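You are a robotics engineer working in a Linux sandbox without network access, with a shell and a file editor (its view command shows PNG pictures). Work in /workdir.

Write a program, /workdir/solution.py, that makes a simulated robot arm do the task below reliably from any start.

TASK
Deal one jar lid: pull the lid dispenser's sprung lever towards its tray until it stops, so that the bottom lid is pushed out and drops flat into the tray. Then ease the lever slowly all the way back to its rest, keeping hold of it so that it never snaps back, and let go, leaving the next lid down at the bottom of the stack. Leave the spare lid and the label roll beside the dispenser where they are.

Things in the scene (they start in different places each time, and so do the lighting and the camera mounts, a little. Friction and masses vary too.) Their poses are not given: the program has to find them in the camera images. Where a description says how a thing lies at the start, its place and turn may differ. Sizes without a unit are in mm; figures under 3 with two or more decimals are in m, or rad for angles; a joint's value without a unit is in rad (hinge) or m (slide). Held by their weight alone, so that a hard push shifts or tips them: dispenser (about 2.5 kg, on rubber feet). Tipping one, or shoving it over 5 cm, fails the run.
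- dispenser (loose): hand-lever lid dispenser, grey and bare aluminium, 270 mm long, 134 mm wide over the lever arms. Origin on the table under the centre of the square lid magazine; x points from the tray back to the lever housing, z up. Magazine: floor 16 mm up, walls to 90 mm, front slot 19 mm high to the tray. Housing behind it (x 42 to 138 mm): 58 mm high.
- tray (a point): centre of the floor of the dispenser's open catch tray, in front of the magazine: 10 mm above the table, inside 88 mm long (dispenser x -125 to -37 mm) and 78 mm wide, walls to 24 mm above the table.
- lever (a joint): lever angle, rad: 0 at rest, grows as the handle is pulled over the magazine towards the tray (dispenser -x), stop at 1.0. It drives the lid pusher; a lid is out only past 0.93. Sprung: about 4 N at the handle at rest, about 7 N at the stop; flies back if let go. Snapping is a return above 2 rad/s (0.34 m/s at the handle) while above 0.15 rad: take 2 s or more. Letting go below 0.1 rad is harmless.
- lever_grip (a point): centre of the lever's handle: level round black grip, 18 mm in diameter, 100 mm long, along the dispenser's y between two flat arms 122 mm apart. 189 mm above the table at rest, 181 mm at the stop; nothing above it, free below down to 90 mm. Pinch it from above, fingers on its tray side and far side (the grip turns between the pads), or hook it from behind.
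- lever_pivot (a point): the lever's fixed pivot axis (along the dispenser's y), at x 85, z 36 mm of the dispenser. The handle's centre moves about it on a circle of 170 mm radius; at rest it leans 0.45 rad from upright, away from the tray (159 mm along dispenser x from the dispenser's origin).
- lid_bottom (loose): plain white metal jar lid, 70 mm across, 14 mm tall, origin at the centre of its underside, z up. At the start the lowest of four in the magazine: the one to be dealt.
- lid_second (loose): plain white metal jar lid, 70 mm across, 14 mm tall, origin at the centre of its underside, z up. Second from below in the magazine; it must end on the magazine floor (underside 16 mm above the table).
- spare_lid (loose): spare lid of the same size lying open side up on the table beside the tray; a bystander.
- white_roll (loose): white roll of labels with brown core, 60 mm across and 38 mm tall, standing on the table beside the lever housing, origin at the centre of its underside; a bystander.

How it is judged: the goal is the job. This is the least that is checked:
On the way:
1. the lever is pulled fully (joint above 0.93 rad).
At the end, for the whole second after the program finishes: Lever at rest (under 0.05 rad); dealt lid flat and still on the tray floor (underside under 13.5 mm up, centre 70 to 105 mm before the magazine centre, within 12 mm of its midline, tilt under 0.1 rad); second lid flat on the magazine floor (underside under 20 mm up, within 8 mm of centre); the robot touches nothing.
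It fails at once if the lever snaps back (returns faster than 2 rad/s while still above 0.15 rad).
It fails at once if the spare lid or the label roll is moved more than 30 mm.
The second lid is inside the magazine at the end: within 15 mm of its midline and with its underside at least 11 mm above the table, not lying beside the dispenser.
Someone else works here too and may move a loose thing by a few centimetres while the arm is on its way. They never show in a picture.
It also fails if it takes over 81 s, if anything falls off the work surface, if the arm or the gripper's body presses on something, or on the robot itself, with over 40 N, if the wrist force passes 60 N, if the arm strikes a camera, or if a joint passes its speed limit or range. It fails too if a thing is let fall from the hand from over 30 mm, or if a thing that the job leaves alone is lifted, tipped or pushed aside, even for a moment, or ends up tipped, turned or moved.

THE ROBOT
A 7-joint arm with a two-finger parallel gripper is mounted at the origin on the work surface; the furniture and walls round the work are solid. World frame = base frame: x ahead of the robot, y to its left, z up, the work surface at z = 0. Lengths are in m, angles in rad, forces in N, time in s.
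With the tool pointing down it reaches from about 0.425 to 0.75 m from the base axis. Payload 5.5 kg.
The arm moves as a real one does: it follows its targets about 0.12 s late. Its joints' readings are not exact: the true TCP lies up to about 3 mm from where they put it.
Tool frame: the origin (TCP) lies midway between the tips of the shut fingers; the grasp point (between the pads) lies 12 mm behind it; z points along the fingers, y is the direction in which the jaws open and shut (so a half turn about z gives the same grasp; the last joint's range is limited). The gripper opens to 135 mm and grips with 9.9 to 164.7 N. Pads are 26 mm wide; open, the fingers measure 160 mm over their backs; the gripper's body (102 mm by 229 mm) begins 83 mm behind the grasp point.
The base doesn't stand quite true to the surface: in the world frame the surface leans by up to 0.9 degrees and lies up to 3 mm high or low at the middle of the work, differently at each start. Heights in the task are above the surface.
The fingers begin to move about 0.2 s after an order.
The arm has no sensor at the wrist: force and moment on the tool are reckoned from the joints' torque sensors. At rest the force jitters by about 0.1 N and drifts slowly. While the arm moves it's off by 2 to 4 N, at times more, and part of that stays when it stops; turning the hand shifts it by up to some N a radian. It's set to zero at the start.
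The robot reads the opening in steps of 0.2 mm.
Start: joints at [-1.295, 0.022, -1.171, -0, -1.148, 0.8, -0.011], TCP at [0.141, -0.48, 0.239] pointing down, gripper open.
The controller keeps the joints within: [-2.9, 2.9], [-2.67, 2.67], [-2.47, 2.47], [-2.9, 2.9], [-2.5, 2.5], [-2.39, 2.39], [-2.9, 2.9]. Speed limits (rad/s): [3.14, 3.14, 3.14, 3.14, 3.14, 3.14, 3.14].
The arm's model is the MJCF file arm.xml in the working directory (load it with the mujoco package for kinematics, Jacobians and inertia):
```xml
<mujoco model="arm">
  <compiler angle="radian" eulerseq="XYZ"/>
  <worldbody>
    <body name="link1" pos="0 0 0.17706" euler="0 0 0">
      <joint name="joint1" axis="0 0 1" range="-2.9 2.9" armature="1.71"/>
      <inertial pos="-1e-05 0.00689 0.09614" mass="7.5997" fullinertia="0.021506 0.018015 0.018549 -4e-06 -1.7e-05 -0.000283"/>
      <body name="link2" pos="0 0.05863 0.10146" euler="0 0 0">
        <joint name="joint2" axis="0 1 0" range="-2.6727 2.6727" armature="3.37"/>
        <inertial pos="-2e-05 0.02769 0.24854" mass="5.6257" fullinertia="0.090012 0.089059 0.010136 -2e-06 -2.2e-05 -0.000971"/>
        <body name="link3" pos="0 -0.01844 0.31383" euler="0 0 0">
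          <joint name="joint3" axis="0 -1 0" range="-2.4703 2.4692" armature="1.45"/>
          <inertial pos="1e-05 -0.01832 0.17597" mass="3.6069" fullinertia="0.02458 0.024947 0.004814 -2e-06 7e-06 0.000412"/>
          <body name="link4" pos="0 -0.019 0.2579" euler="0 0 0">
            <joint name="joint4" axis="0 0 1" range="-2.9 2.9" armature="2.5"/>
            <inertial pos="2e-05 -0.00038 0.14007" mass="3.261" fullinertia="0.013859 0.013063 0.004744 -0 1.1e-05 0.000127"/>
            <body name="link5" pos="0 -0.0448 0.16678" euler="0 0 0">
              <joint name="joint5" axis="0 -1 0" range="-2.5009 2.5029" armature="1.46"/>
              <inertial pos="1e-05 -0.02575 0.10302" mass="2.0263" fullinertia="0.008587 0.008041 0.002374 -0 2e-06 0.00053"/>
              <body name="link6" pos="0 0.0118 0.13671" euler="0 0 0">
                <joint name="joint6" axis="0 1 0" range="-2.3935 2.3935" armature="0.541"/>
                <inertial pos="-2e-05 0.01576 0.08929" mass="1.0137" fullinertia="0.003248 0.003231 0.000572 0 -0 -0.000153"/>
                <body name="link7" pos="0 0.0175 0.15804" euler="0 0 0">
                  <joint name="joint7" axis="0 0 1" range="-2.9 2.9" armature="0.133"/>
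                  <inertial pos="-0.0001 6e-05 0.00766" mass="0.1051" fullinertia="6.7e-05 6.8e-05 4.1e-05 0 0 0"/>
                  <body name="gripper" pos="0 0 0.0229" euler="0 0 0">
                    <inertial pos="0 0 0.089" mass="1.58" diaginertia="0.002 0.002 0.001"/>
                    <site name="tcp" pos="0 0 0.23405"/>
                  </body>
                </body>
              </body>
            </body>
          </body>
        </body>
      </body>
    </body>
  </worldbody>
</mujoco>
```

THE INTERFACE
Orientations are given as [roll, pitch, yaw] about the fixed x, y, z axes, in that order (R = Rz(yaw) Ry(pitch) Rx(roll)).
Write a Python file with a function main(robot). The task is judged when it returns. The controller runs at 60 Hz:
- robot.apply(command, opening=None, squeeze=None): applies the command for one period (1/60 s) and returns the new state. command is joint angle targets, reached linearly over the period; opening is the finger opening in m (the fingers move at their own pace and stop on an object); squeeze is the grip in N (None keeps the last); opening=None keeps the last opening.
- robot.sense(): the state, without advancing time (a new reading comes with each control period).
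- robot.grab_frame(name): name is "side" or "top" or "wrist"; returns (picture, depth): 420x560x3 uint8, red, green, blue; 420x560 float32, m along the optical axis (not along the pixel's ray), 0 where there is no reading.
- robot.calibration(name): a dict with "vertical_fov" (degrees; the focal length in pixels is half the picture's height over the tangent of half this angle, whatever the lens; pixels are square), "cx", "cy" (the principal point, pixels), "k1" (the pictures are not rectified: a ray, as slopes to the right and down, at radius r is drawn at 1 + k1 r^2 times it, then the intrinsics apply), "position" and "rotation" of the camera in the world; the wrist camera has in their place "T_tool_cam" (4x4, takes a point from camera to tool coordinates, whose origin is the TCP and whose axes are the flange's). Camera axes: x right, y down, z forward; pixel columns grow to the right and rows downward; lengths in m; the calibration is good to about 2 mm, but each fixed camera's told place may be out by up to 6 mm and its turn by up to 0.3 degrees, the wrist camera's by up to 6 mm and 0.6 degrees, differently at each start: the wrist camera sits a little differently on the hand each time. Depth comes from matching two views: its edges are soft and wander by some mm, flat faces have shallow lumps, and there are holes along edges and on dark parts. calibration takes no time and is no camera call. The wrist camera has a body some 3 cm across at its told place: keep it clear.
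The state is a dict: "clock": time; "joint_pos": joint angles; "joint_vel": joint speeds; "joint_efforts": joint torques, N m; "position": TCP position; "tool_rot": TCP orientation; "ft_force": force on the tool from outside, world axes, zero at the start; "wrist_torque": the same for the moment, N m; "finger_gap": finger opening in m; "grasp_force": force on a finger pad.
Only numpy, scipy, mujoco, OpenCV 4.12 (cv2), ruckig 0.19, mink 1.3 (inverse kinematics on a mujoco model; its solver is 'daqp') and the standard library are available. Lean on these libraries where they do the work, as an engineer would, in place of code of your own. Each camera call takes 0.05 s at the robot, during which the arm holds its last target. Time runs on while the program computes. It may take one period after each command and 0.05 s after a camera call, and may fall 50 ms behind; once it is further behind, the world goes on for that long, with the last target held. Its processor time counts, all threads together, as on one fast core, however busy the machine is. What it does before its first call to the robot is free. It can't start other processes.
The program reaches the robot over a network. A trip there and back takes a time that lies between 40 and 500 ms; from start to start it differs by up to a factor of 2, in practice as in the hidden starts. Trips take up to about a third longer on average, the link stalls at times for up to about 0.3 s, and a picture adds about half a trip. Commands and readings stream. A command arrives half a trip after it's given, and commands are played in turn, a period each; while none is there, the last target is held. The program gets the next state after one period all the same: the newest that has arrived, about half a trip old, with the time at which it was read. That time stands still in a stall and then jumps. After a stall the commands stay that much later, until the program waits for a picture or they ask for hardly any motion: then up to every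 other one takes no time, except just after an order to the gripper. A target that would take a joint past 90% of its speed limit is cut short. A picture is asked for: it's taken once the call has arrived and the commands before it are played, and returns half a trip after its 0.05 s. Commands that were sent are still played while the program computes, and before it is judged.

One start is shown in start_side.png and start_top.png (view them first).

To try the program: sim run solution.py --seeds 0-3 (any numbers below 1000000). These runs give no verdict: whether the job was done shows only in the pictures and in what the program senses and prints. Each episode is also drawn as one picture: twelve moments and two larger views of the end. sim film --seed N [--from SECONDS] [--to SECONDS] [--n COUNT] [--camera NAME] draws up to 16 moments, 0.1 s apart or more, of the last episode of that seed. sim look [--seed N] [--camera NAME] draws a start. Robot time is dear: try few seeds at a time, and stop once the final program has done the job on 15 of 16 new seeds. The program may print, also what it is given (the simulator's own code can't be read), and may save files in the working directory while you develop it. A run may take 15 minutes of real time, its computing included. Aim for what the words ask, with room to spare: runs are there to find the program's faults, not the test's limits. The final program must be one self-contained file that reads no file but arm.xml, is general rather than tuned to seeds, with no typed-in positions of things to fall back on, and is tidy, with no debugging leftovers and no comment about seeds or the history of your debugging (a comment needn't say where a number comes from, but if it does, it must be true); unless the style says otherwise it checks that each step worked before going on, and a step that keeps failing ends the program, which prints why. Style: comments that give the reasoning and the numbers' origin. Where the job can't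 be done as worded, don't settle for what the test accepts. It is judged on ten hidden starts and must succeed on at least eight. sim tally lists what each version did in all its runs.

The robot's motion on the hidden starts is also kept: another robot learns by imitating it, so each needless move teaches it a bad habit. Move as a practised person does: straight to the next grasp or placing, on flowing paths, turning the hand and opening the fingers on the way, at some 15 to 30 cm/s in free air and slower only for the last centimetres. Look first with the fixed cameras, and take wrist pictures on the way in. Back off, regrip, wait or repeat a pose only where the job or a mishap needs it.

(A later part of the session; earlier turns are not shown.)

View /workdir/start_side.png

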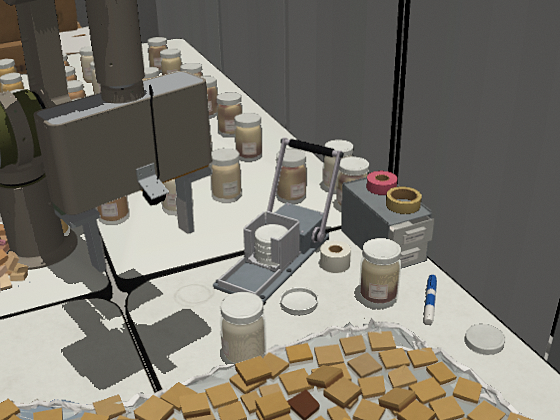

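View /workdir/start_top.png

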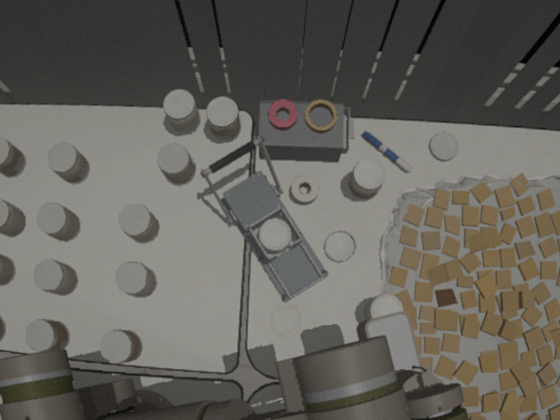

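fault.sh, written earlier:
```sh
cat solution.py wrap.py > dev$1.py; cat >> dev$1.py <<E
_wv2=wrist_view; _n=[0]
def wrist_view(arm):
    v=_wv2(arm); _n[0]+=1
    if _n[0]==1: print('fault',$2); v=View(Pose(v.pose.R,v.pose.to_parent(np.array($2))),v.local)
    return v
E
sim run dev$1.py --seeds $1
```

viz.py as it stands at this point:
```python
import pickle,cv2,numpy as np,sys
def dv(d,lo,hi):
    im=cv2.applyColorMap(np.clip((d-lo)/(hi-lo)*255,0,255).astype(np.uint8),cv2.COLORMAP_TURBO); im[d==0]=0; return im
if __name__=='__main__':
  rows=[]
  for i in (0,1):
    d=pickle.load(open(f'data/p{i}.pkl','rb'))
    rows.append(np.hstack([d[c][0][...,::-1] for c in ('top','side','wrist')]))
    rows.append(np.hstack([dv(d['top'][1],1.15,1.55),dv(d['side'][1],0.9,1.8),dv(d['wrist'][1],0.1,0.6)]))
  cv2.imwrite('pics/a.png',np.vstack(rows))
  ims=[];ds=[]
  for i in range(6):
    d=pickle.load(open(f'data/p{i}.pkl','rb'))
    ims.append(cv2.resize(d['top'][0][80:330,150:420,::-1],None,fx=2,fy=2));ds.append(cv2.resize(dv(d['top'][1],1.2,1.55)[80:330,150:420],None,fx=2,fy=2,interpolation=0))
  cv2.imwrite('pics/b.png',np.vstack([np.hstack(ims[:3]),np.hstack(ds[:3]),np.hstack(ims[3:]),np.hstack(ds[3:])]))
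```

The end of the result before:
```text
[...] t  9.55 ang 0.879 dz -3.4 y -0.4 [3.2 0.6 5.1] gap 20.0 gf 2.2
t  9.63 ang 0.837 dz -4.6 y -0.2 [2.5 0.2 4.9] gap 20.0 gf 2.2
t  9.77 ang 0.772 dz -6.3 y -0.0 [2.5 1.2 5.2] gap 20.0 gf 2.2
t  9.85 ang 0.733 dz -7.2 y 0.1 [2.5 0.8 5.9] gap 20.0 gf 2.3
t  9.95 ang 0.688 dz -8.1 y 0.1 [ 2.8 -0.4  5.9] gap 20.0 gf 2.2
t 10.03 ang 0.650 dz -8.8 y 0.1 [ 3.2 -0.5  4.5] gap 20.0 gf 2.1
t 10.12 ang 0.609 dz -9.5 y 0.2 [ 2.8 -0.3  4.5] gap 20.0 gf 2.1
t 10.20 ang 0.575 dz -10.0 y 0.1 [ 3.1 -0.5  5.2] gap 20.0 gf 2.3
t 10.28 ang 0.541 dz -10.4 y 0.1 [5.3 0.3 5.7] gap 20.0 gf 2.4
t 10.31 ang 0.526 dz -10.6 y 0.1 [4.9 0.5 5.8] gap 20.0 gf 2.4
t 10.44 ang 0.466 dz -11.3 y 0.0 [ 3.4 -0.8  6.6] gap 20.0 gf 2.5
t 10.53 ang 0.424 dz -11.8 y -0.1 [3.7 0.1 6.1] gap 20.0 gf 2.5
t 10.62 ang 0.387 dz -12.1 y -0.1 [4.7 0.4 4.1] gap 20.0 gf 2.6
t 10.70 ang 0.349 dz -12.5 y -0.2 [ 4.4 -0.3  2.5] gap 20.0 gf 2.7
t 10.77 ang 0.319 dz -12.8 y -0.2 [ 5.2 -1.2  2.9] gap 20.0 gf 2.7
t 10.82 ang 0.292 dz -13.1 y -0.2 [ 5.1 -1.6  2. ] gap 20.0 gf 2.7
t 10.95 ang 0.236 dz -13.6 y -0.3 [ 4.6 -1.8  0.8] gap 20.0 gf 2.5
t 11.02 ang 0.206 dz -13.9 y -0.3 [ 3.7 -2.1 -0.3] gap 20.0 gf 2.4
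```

```bash
cd /workdir; sim run solution.py --seeds 104-109 | grep -v drawn; sim run solution.py --seeds 110-115 | grep -v drawn; bash fault.sh 16 '[-0.04,0.01,0]'
```

```text
seed 104: ran (14.27 s)
  peaks (forces smoothed over 0.04 s; joint_speed as a share of its limit): {'wrist_N': 15.48, 'joint_speed': 0.25}
  printed:
    Done: one lid flat in the tray, the stack down, the lever at rest; the dispenser shifted 0.6 mm.
seed 105: ran (15.5 s, 0.1 s of it while the program computed)
  peaks (forces smoothed over 0.04 s; joint_speed as a share of its limit): {'wrist_N': 24.27, 'joint_speed': 0.19}
  printed:
    Done: one lid flat in the tray, the stack down, the lever at rest; the dispenser shifted 0.5 mm.
seed 106: ran (14.8 s, 0.1 s of it while the program computed)
  peaks (forces smoothed over 0.04 s; joint_speed as a share of its limit): {'wrist_N': 17.63, 'joint_speed': 0.18}
  printed:
    Done: one lid flat in the tray, the stack down, the lever at rest; the dispenser shifted 0.8 mm.
seed 107: ran (15.04 s, 0.05 s of it while the program computed)
  peaks (forces smoothed over 0.04 s; joint_speed as a share of its limit): {'wrist_N': 24.24, 'joint_speed': 0.19}
  printed:
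    Done: one lid flat in the tray, the stack down, the lever at rest; the dispenser shifted 0.8 mm.
seed 108: ran (14.67 s, 0.1 s of it while the program computed)
  peaks (forces smoothed over 0.04 s; joint_speed as a share of its limit): {'wrist_N': 20.33, 'joint_speed': 0.21}
  printed:
    Done: one lid flat in the tray, the stack down, the lever at rest; the dispenser shifted 0.5 mm.
seed 109: ran (15.12 s, 0.1 s of it while the program computed)
  peaks (forces smoothed over 0.04 s; joint_speed as a share of its limit): {'wrist_N': 14.39, 'joint_speed': 0.21}
  printed:
    Done: one lid flat in the tray, the stack down, the lever at rest; the dispenser shifted 0.7 mm.
6 run
seed 110: ran (14.7 s, 0.11 s of it while the program computed)
  peaks (forces smoothed over 0.04 s; joint_speed as a share of its limit): {'wrist_N': 20.36, 'joint_speed': 0.18}
  printed:
    Done: one lid flat in the tray, the stack down, the lever at rest; the dispenser shifted 0.4 mm.
seed 111: ran (16.04 s, 0.05 s of it while the program computed)
  peaks (forces smoothed over 0.04 s; joint_speed as a share of its limit): {'wrist_N': 22.64, 'joint_speed': 0.19}
  printed:
    Done: one lid flat in the tray, the stack down, the lever at rest; the dispenser shifted 1.5 mm.
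seed 112: ran (14.29 s, 0.13 s of it while the program computed)
  peaks (forces smoothed over 0.04 s; joint_speed as a share of its limit): {'wrist_N': 14.9, 'joint_speed': 0.27}
  printed:
    Done: one lid flat in the tray, the stack down, the lever at rest; the dispenser shifted 0.2 mm.
seed 113: ran (16.06 s, 0.05 s of it while the program computed)
  peaks (forces smoothed over 0.04 s; joint_speed as a share of its limit): {'wrist_N': 18.96, 'joint_speed': 0.19}
  printed:
    Done: one lid flat in the tray, the stack down, the lever at rest; the dispenser shifted 1.4 mm.
seed 114: ran (16.0 s)
  peaks (forces smoothed over 0.04 s; joint_speed as a share of its limit): {'wrist_N': 18.7, 'joint_speed': 0.19}
  printed:
    Done: one lid flat in the tray, the stack down, the lever at rest; the dispenser shifted 1.7 mm.
seed 115: ran (14.47 s, 0.05 s of it while the program computed)
  peaks (forces smoothed over 0.04 s; joint_speed as a share of its limit): {'wrist_N': 18.38, 'joint_speed': 0.19}
  printed:
    Done: one lid flat in the tray, the stack down, the lever at rest; the dispenser shifted 1.3 mm.
6 run
seed 16: ran (22.04 s, 0.11 s of it while the program computed)
  peaks (forces smoothed over 0.04 s; joint_speed as a share of its limit): {'wrist_N': 16.82, 'joint_speed': 0.2}
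  printed:
    at [ 0.42  -0.266  0.006] yaw 9
    t3.2 shift mm [ 4.9  3.  -1. ] turn -0.30 tray False 3: False 4: True
    fault [-0.04, 0.01, 0]
      take False t5.49 aim 0.040 ang 0.020 gf 5.0
    The fingers did not get a proper hold of the grip.
    t8.6 shift mm [-0.3  0.4  0.4] turn 0.01 tray False 3: False 4: True
    No lid has come out.
      take True t11.19 aim 0.040 ang 0.025 gf 3.9
      pull True t14.95 aim 1.045 ang 1.005 gf 3.8
      ease_back True t18.27 aim 0.000 ang 0.046 gf 1.8
    t19.7 shift mm [0.6 0.1 0.2] turn -0.12 tray True 3: True 4: False
    Done: one lid flat in the tray, the stack down, the lever at rest; the dispenser shifted 0.8 mm.
seed 16 drawn, picture: /workdir/pics/film_48_16.png
1 run
```

```bash
cd /workdir; python - <<'E'
import cv2,glob,numpy as np
t=[]
for s in range(100,116):
    f=sorted(glob.glob(f'pics/film_*_{s}.png'))[0]; im=cv2.imread(f)
    a=np.vstack([im[60:180,90:240],im[510:630,990:1140]])
    c=np.hstack([im[790:1030,50:350],a]); cv2.putText(c,str(s),(4,16),0,0.55,(0,0,255),2); t.append(c)
cv2.imwrite('pics/a.png',np.vstack([np.hstack(t[i:i+4]) for i in range(0,16,4)]))
E
mkdir -p dev; mv an*.py dev*.py probe*.py part1.py geo.py viz.py wrap.py fault.sh data dev/ ; rm -rf __pycache__; ls; sim tally | tail -30
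```

View /workdir/pics/a.png

```text
arm.xml
dev
pics
solution.py
start_side.png
start_top.png
versions 1-3: 14 runs
version 4, probe3.py: 2 runs, on seeds 0-1; peak wrist force 18 N, highest fall 1 mm, largest shift of a thing to be left alone 19 mm
version 5, dev.py: 2 runs, on seeds 0-1; peak wrist force 18 N, highest fall 1 mm, largest shift of a thing to be left alone 15 mm
version 6, dev.py: 6 runs, on seeds 6-11; peak wrist force 19 N, highest fall 2 mm, largest shift of a thing to be left alone 16 mm
version 7, dev12.py: 1 runs, on seeds 12; peak wrist force 16 N, highest fall 1 mm, largest shift of a thing to be left alone 15 mm
version 8, dev13.py: 1 runs, on seeds 13; peak wrist force 63 N, highest fall 0 mm, largest shift of a thing to be left alone 3 mm
version 9, dev14.py: 1 runs, on seeds 14; peak wrist force 14 N, highest fall 1 mm, largest shift of a thing to be left alone 20 mm
version 10, dev15.py: 1 runs, on seeds 15; peak wrist force 32 N, highest fall 1 mm, largest shift of a thing to be left alone 31 mm
version 11, dev13.py: 1 runs, on seeds 13; peak wrist force 19 N, highest fall 2 mm, largest shift of a thing to be left alone 15 mm
version 12, dev14.py: 1 runs, on seeds 14; peak wrist force 24 N, highest fall 1 mm, largest shift of a thing to be left alone 20 mm
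version 13, solution.py as it stands: 16 runs, on seeds 100-115; peak wrist force 26 N, highest fall 2 mm, largest shift of a thing to be left alone 16 mm
version 14, dev.py: 1 runs, on seeds 101; peak wrist force 26 N, highest fall 1 mm, largest shift of a thing to be left alone 15 mm
version 15, dev16.py: 1 runs, on seeds 16; peak wrist force 17 N, highest fall 1 mm, largest shift of a thing to be left alone 15 mm
```

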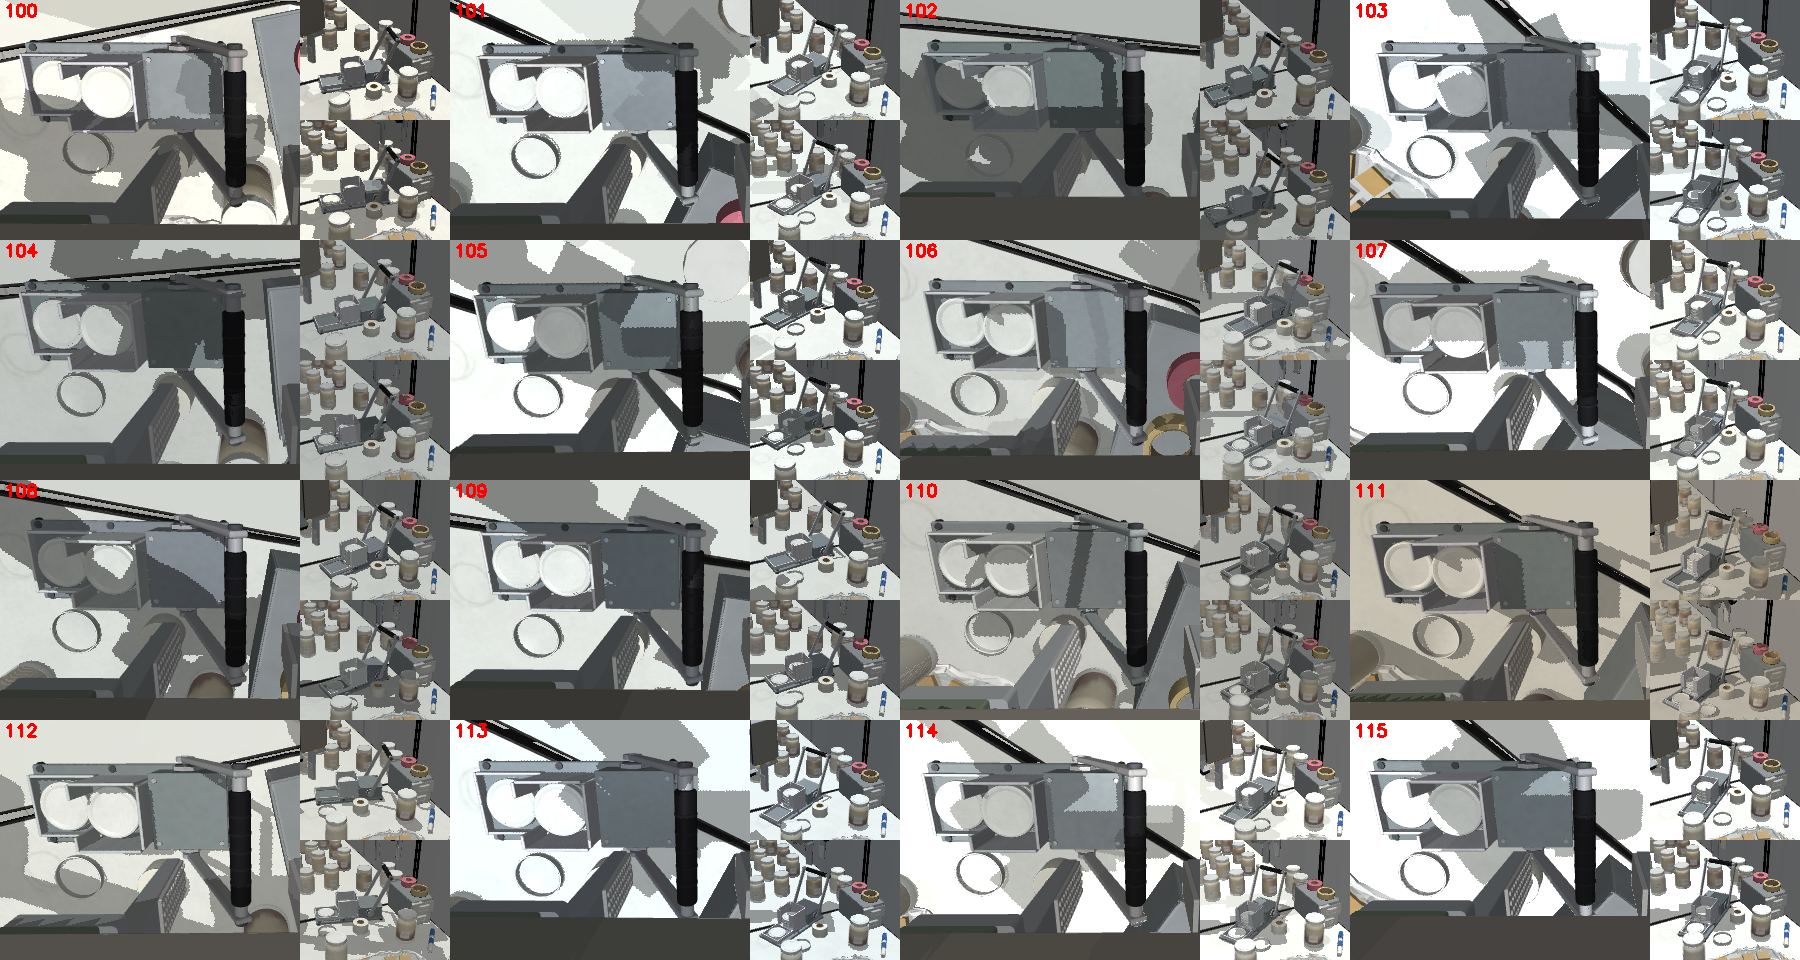

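```bash
cd /workdir; python - <<'E'
import cv2,glob,numpy as np
t=[]
for s in (100,101,104,105,107,109,113,115):
    im=cv2.imread(sorted(glob.glob(f'pics/film_*_{s}.png'))[0])
    a=cv2.resize(im[100:185,100:220],None,fx=4,fy=4,interpolation=cv2.INTER_CUBIC); b=cv2.resize(im[550:635,1000:1120],None,fx=4,fy=4,interpolation=cv2.INTER_CUBIC)
    ga,gb=[cv2.cvtColor(x,cv2.COLOR_BGR2GRAY) for x in(a,b)]
    c=np.dstack([gb,gb,ga]); cv2.putText(c,str(s),(4,20),0,0.7,(0,200,0),2); t.append(c)
cv2.imwrite('pics/a.png',np.vstack([np.hstack(t[:4]),np.hstack(t[4:])]))
E
```

View /workdir/pics/a.png

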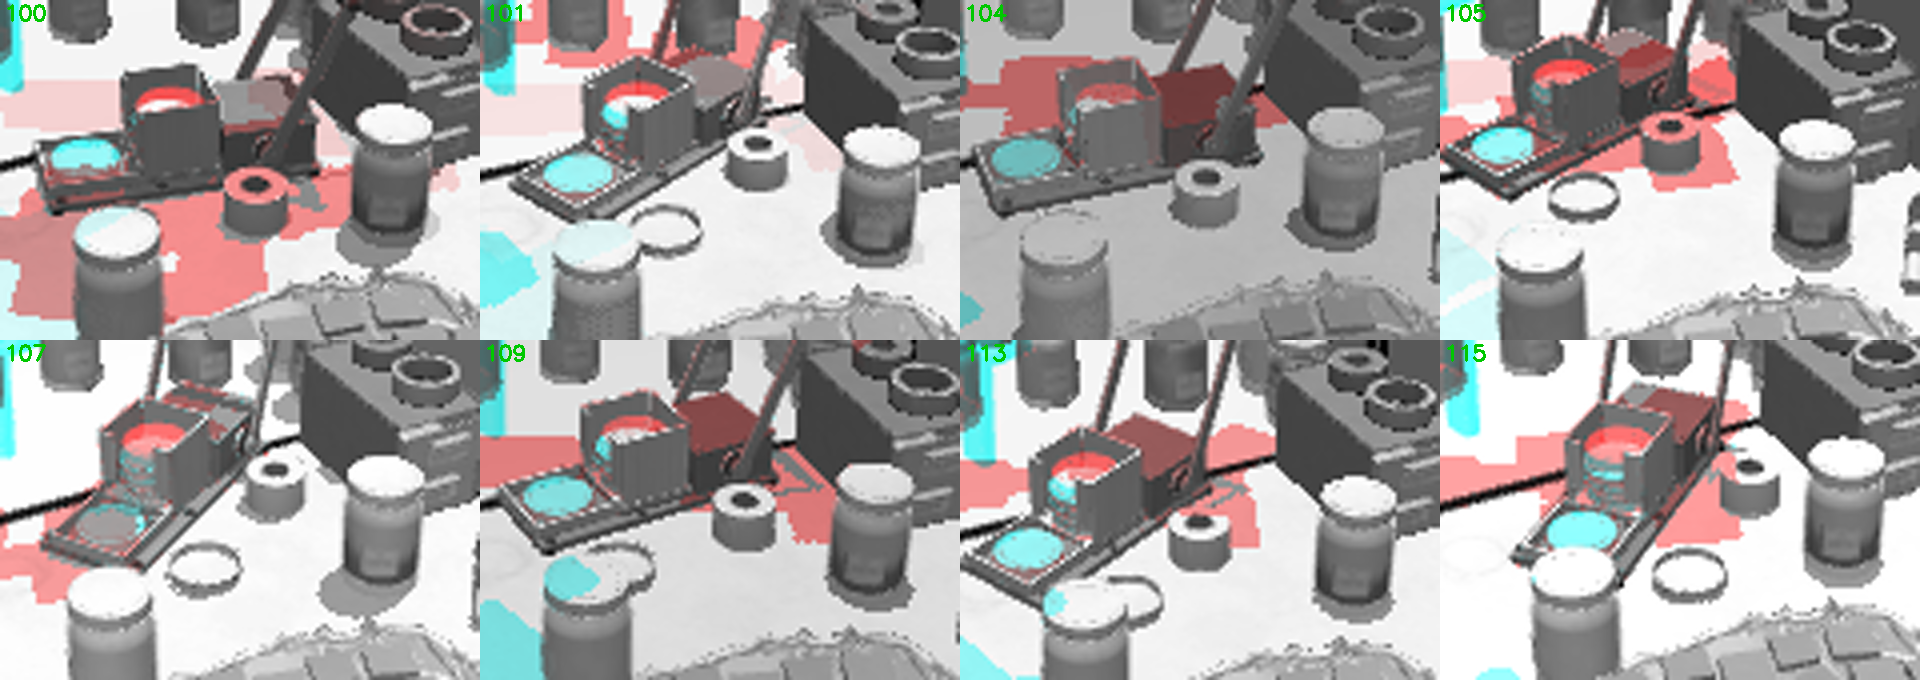

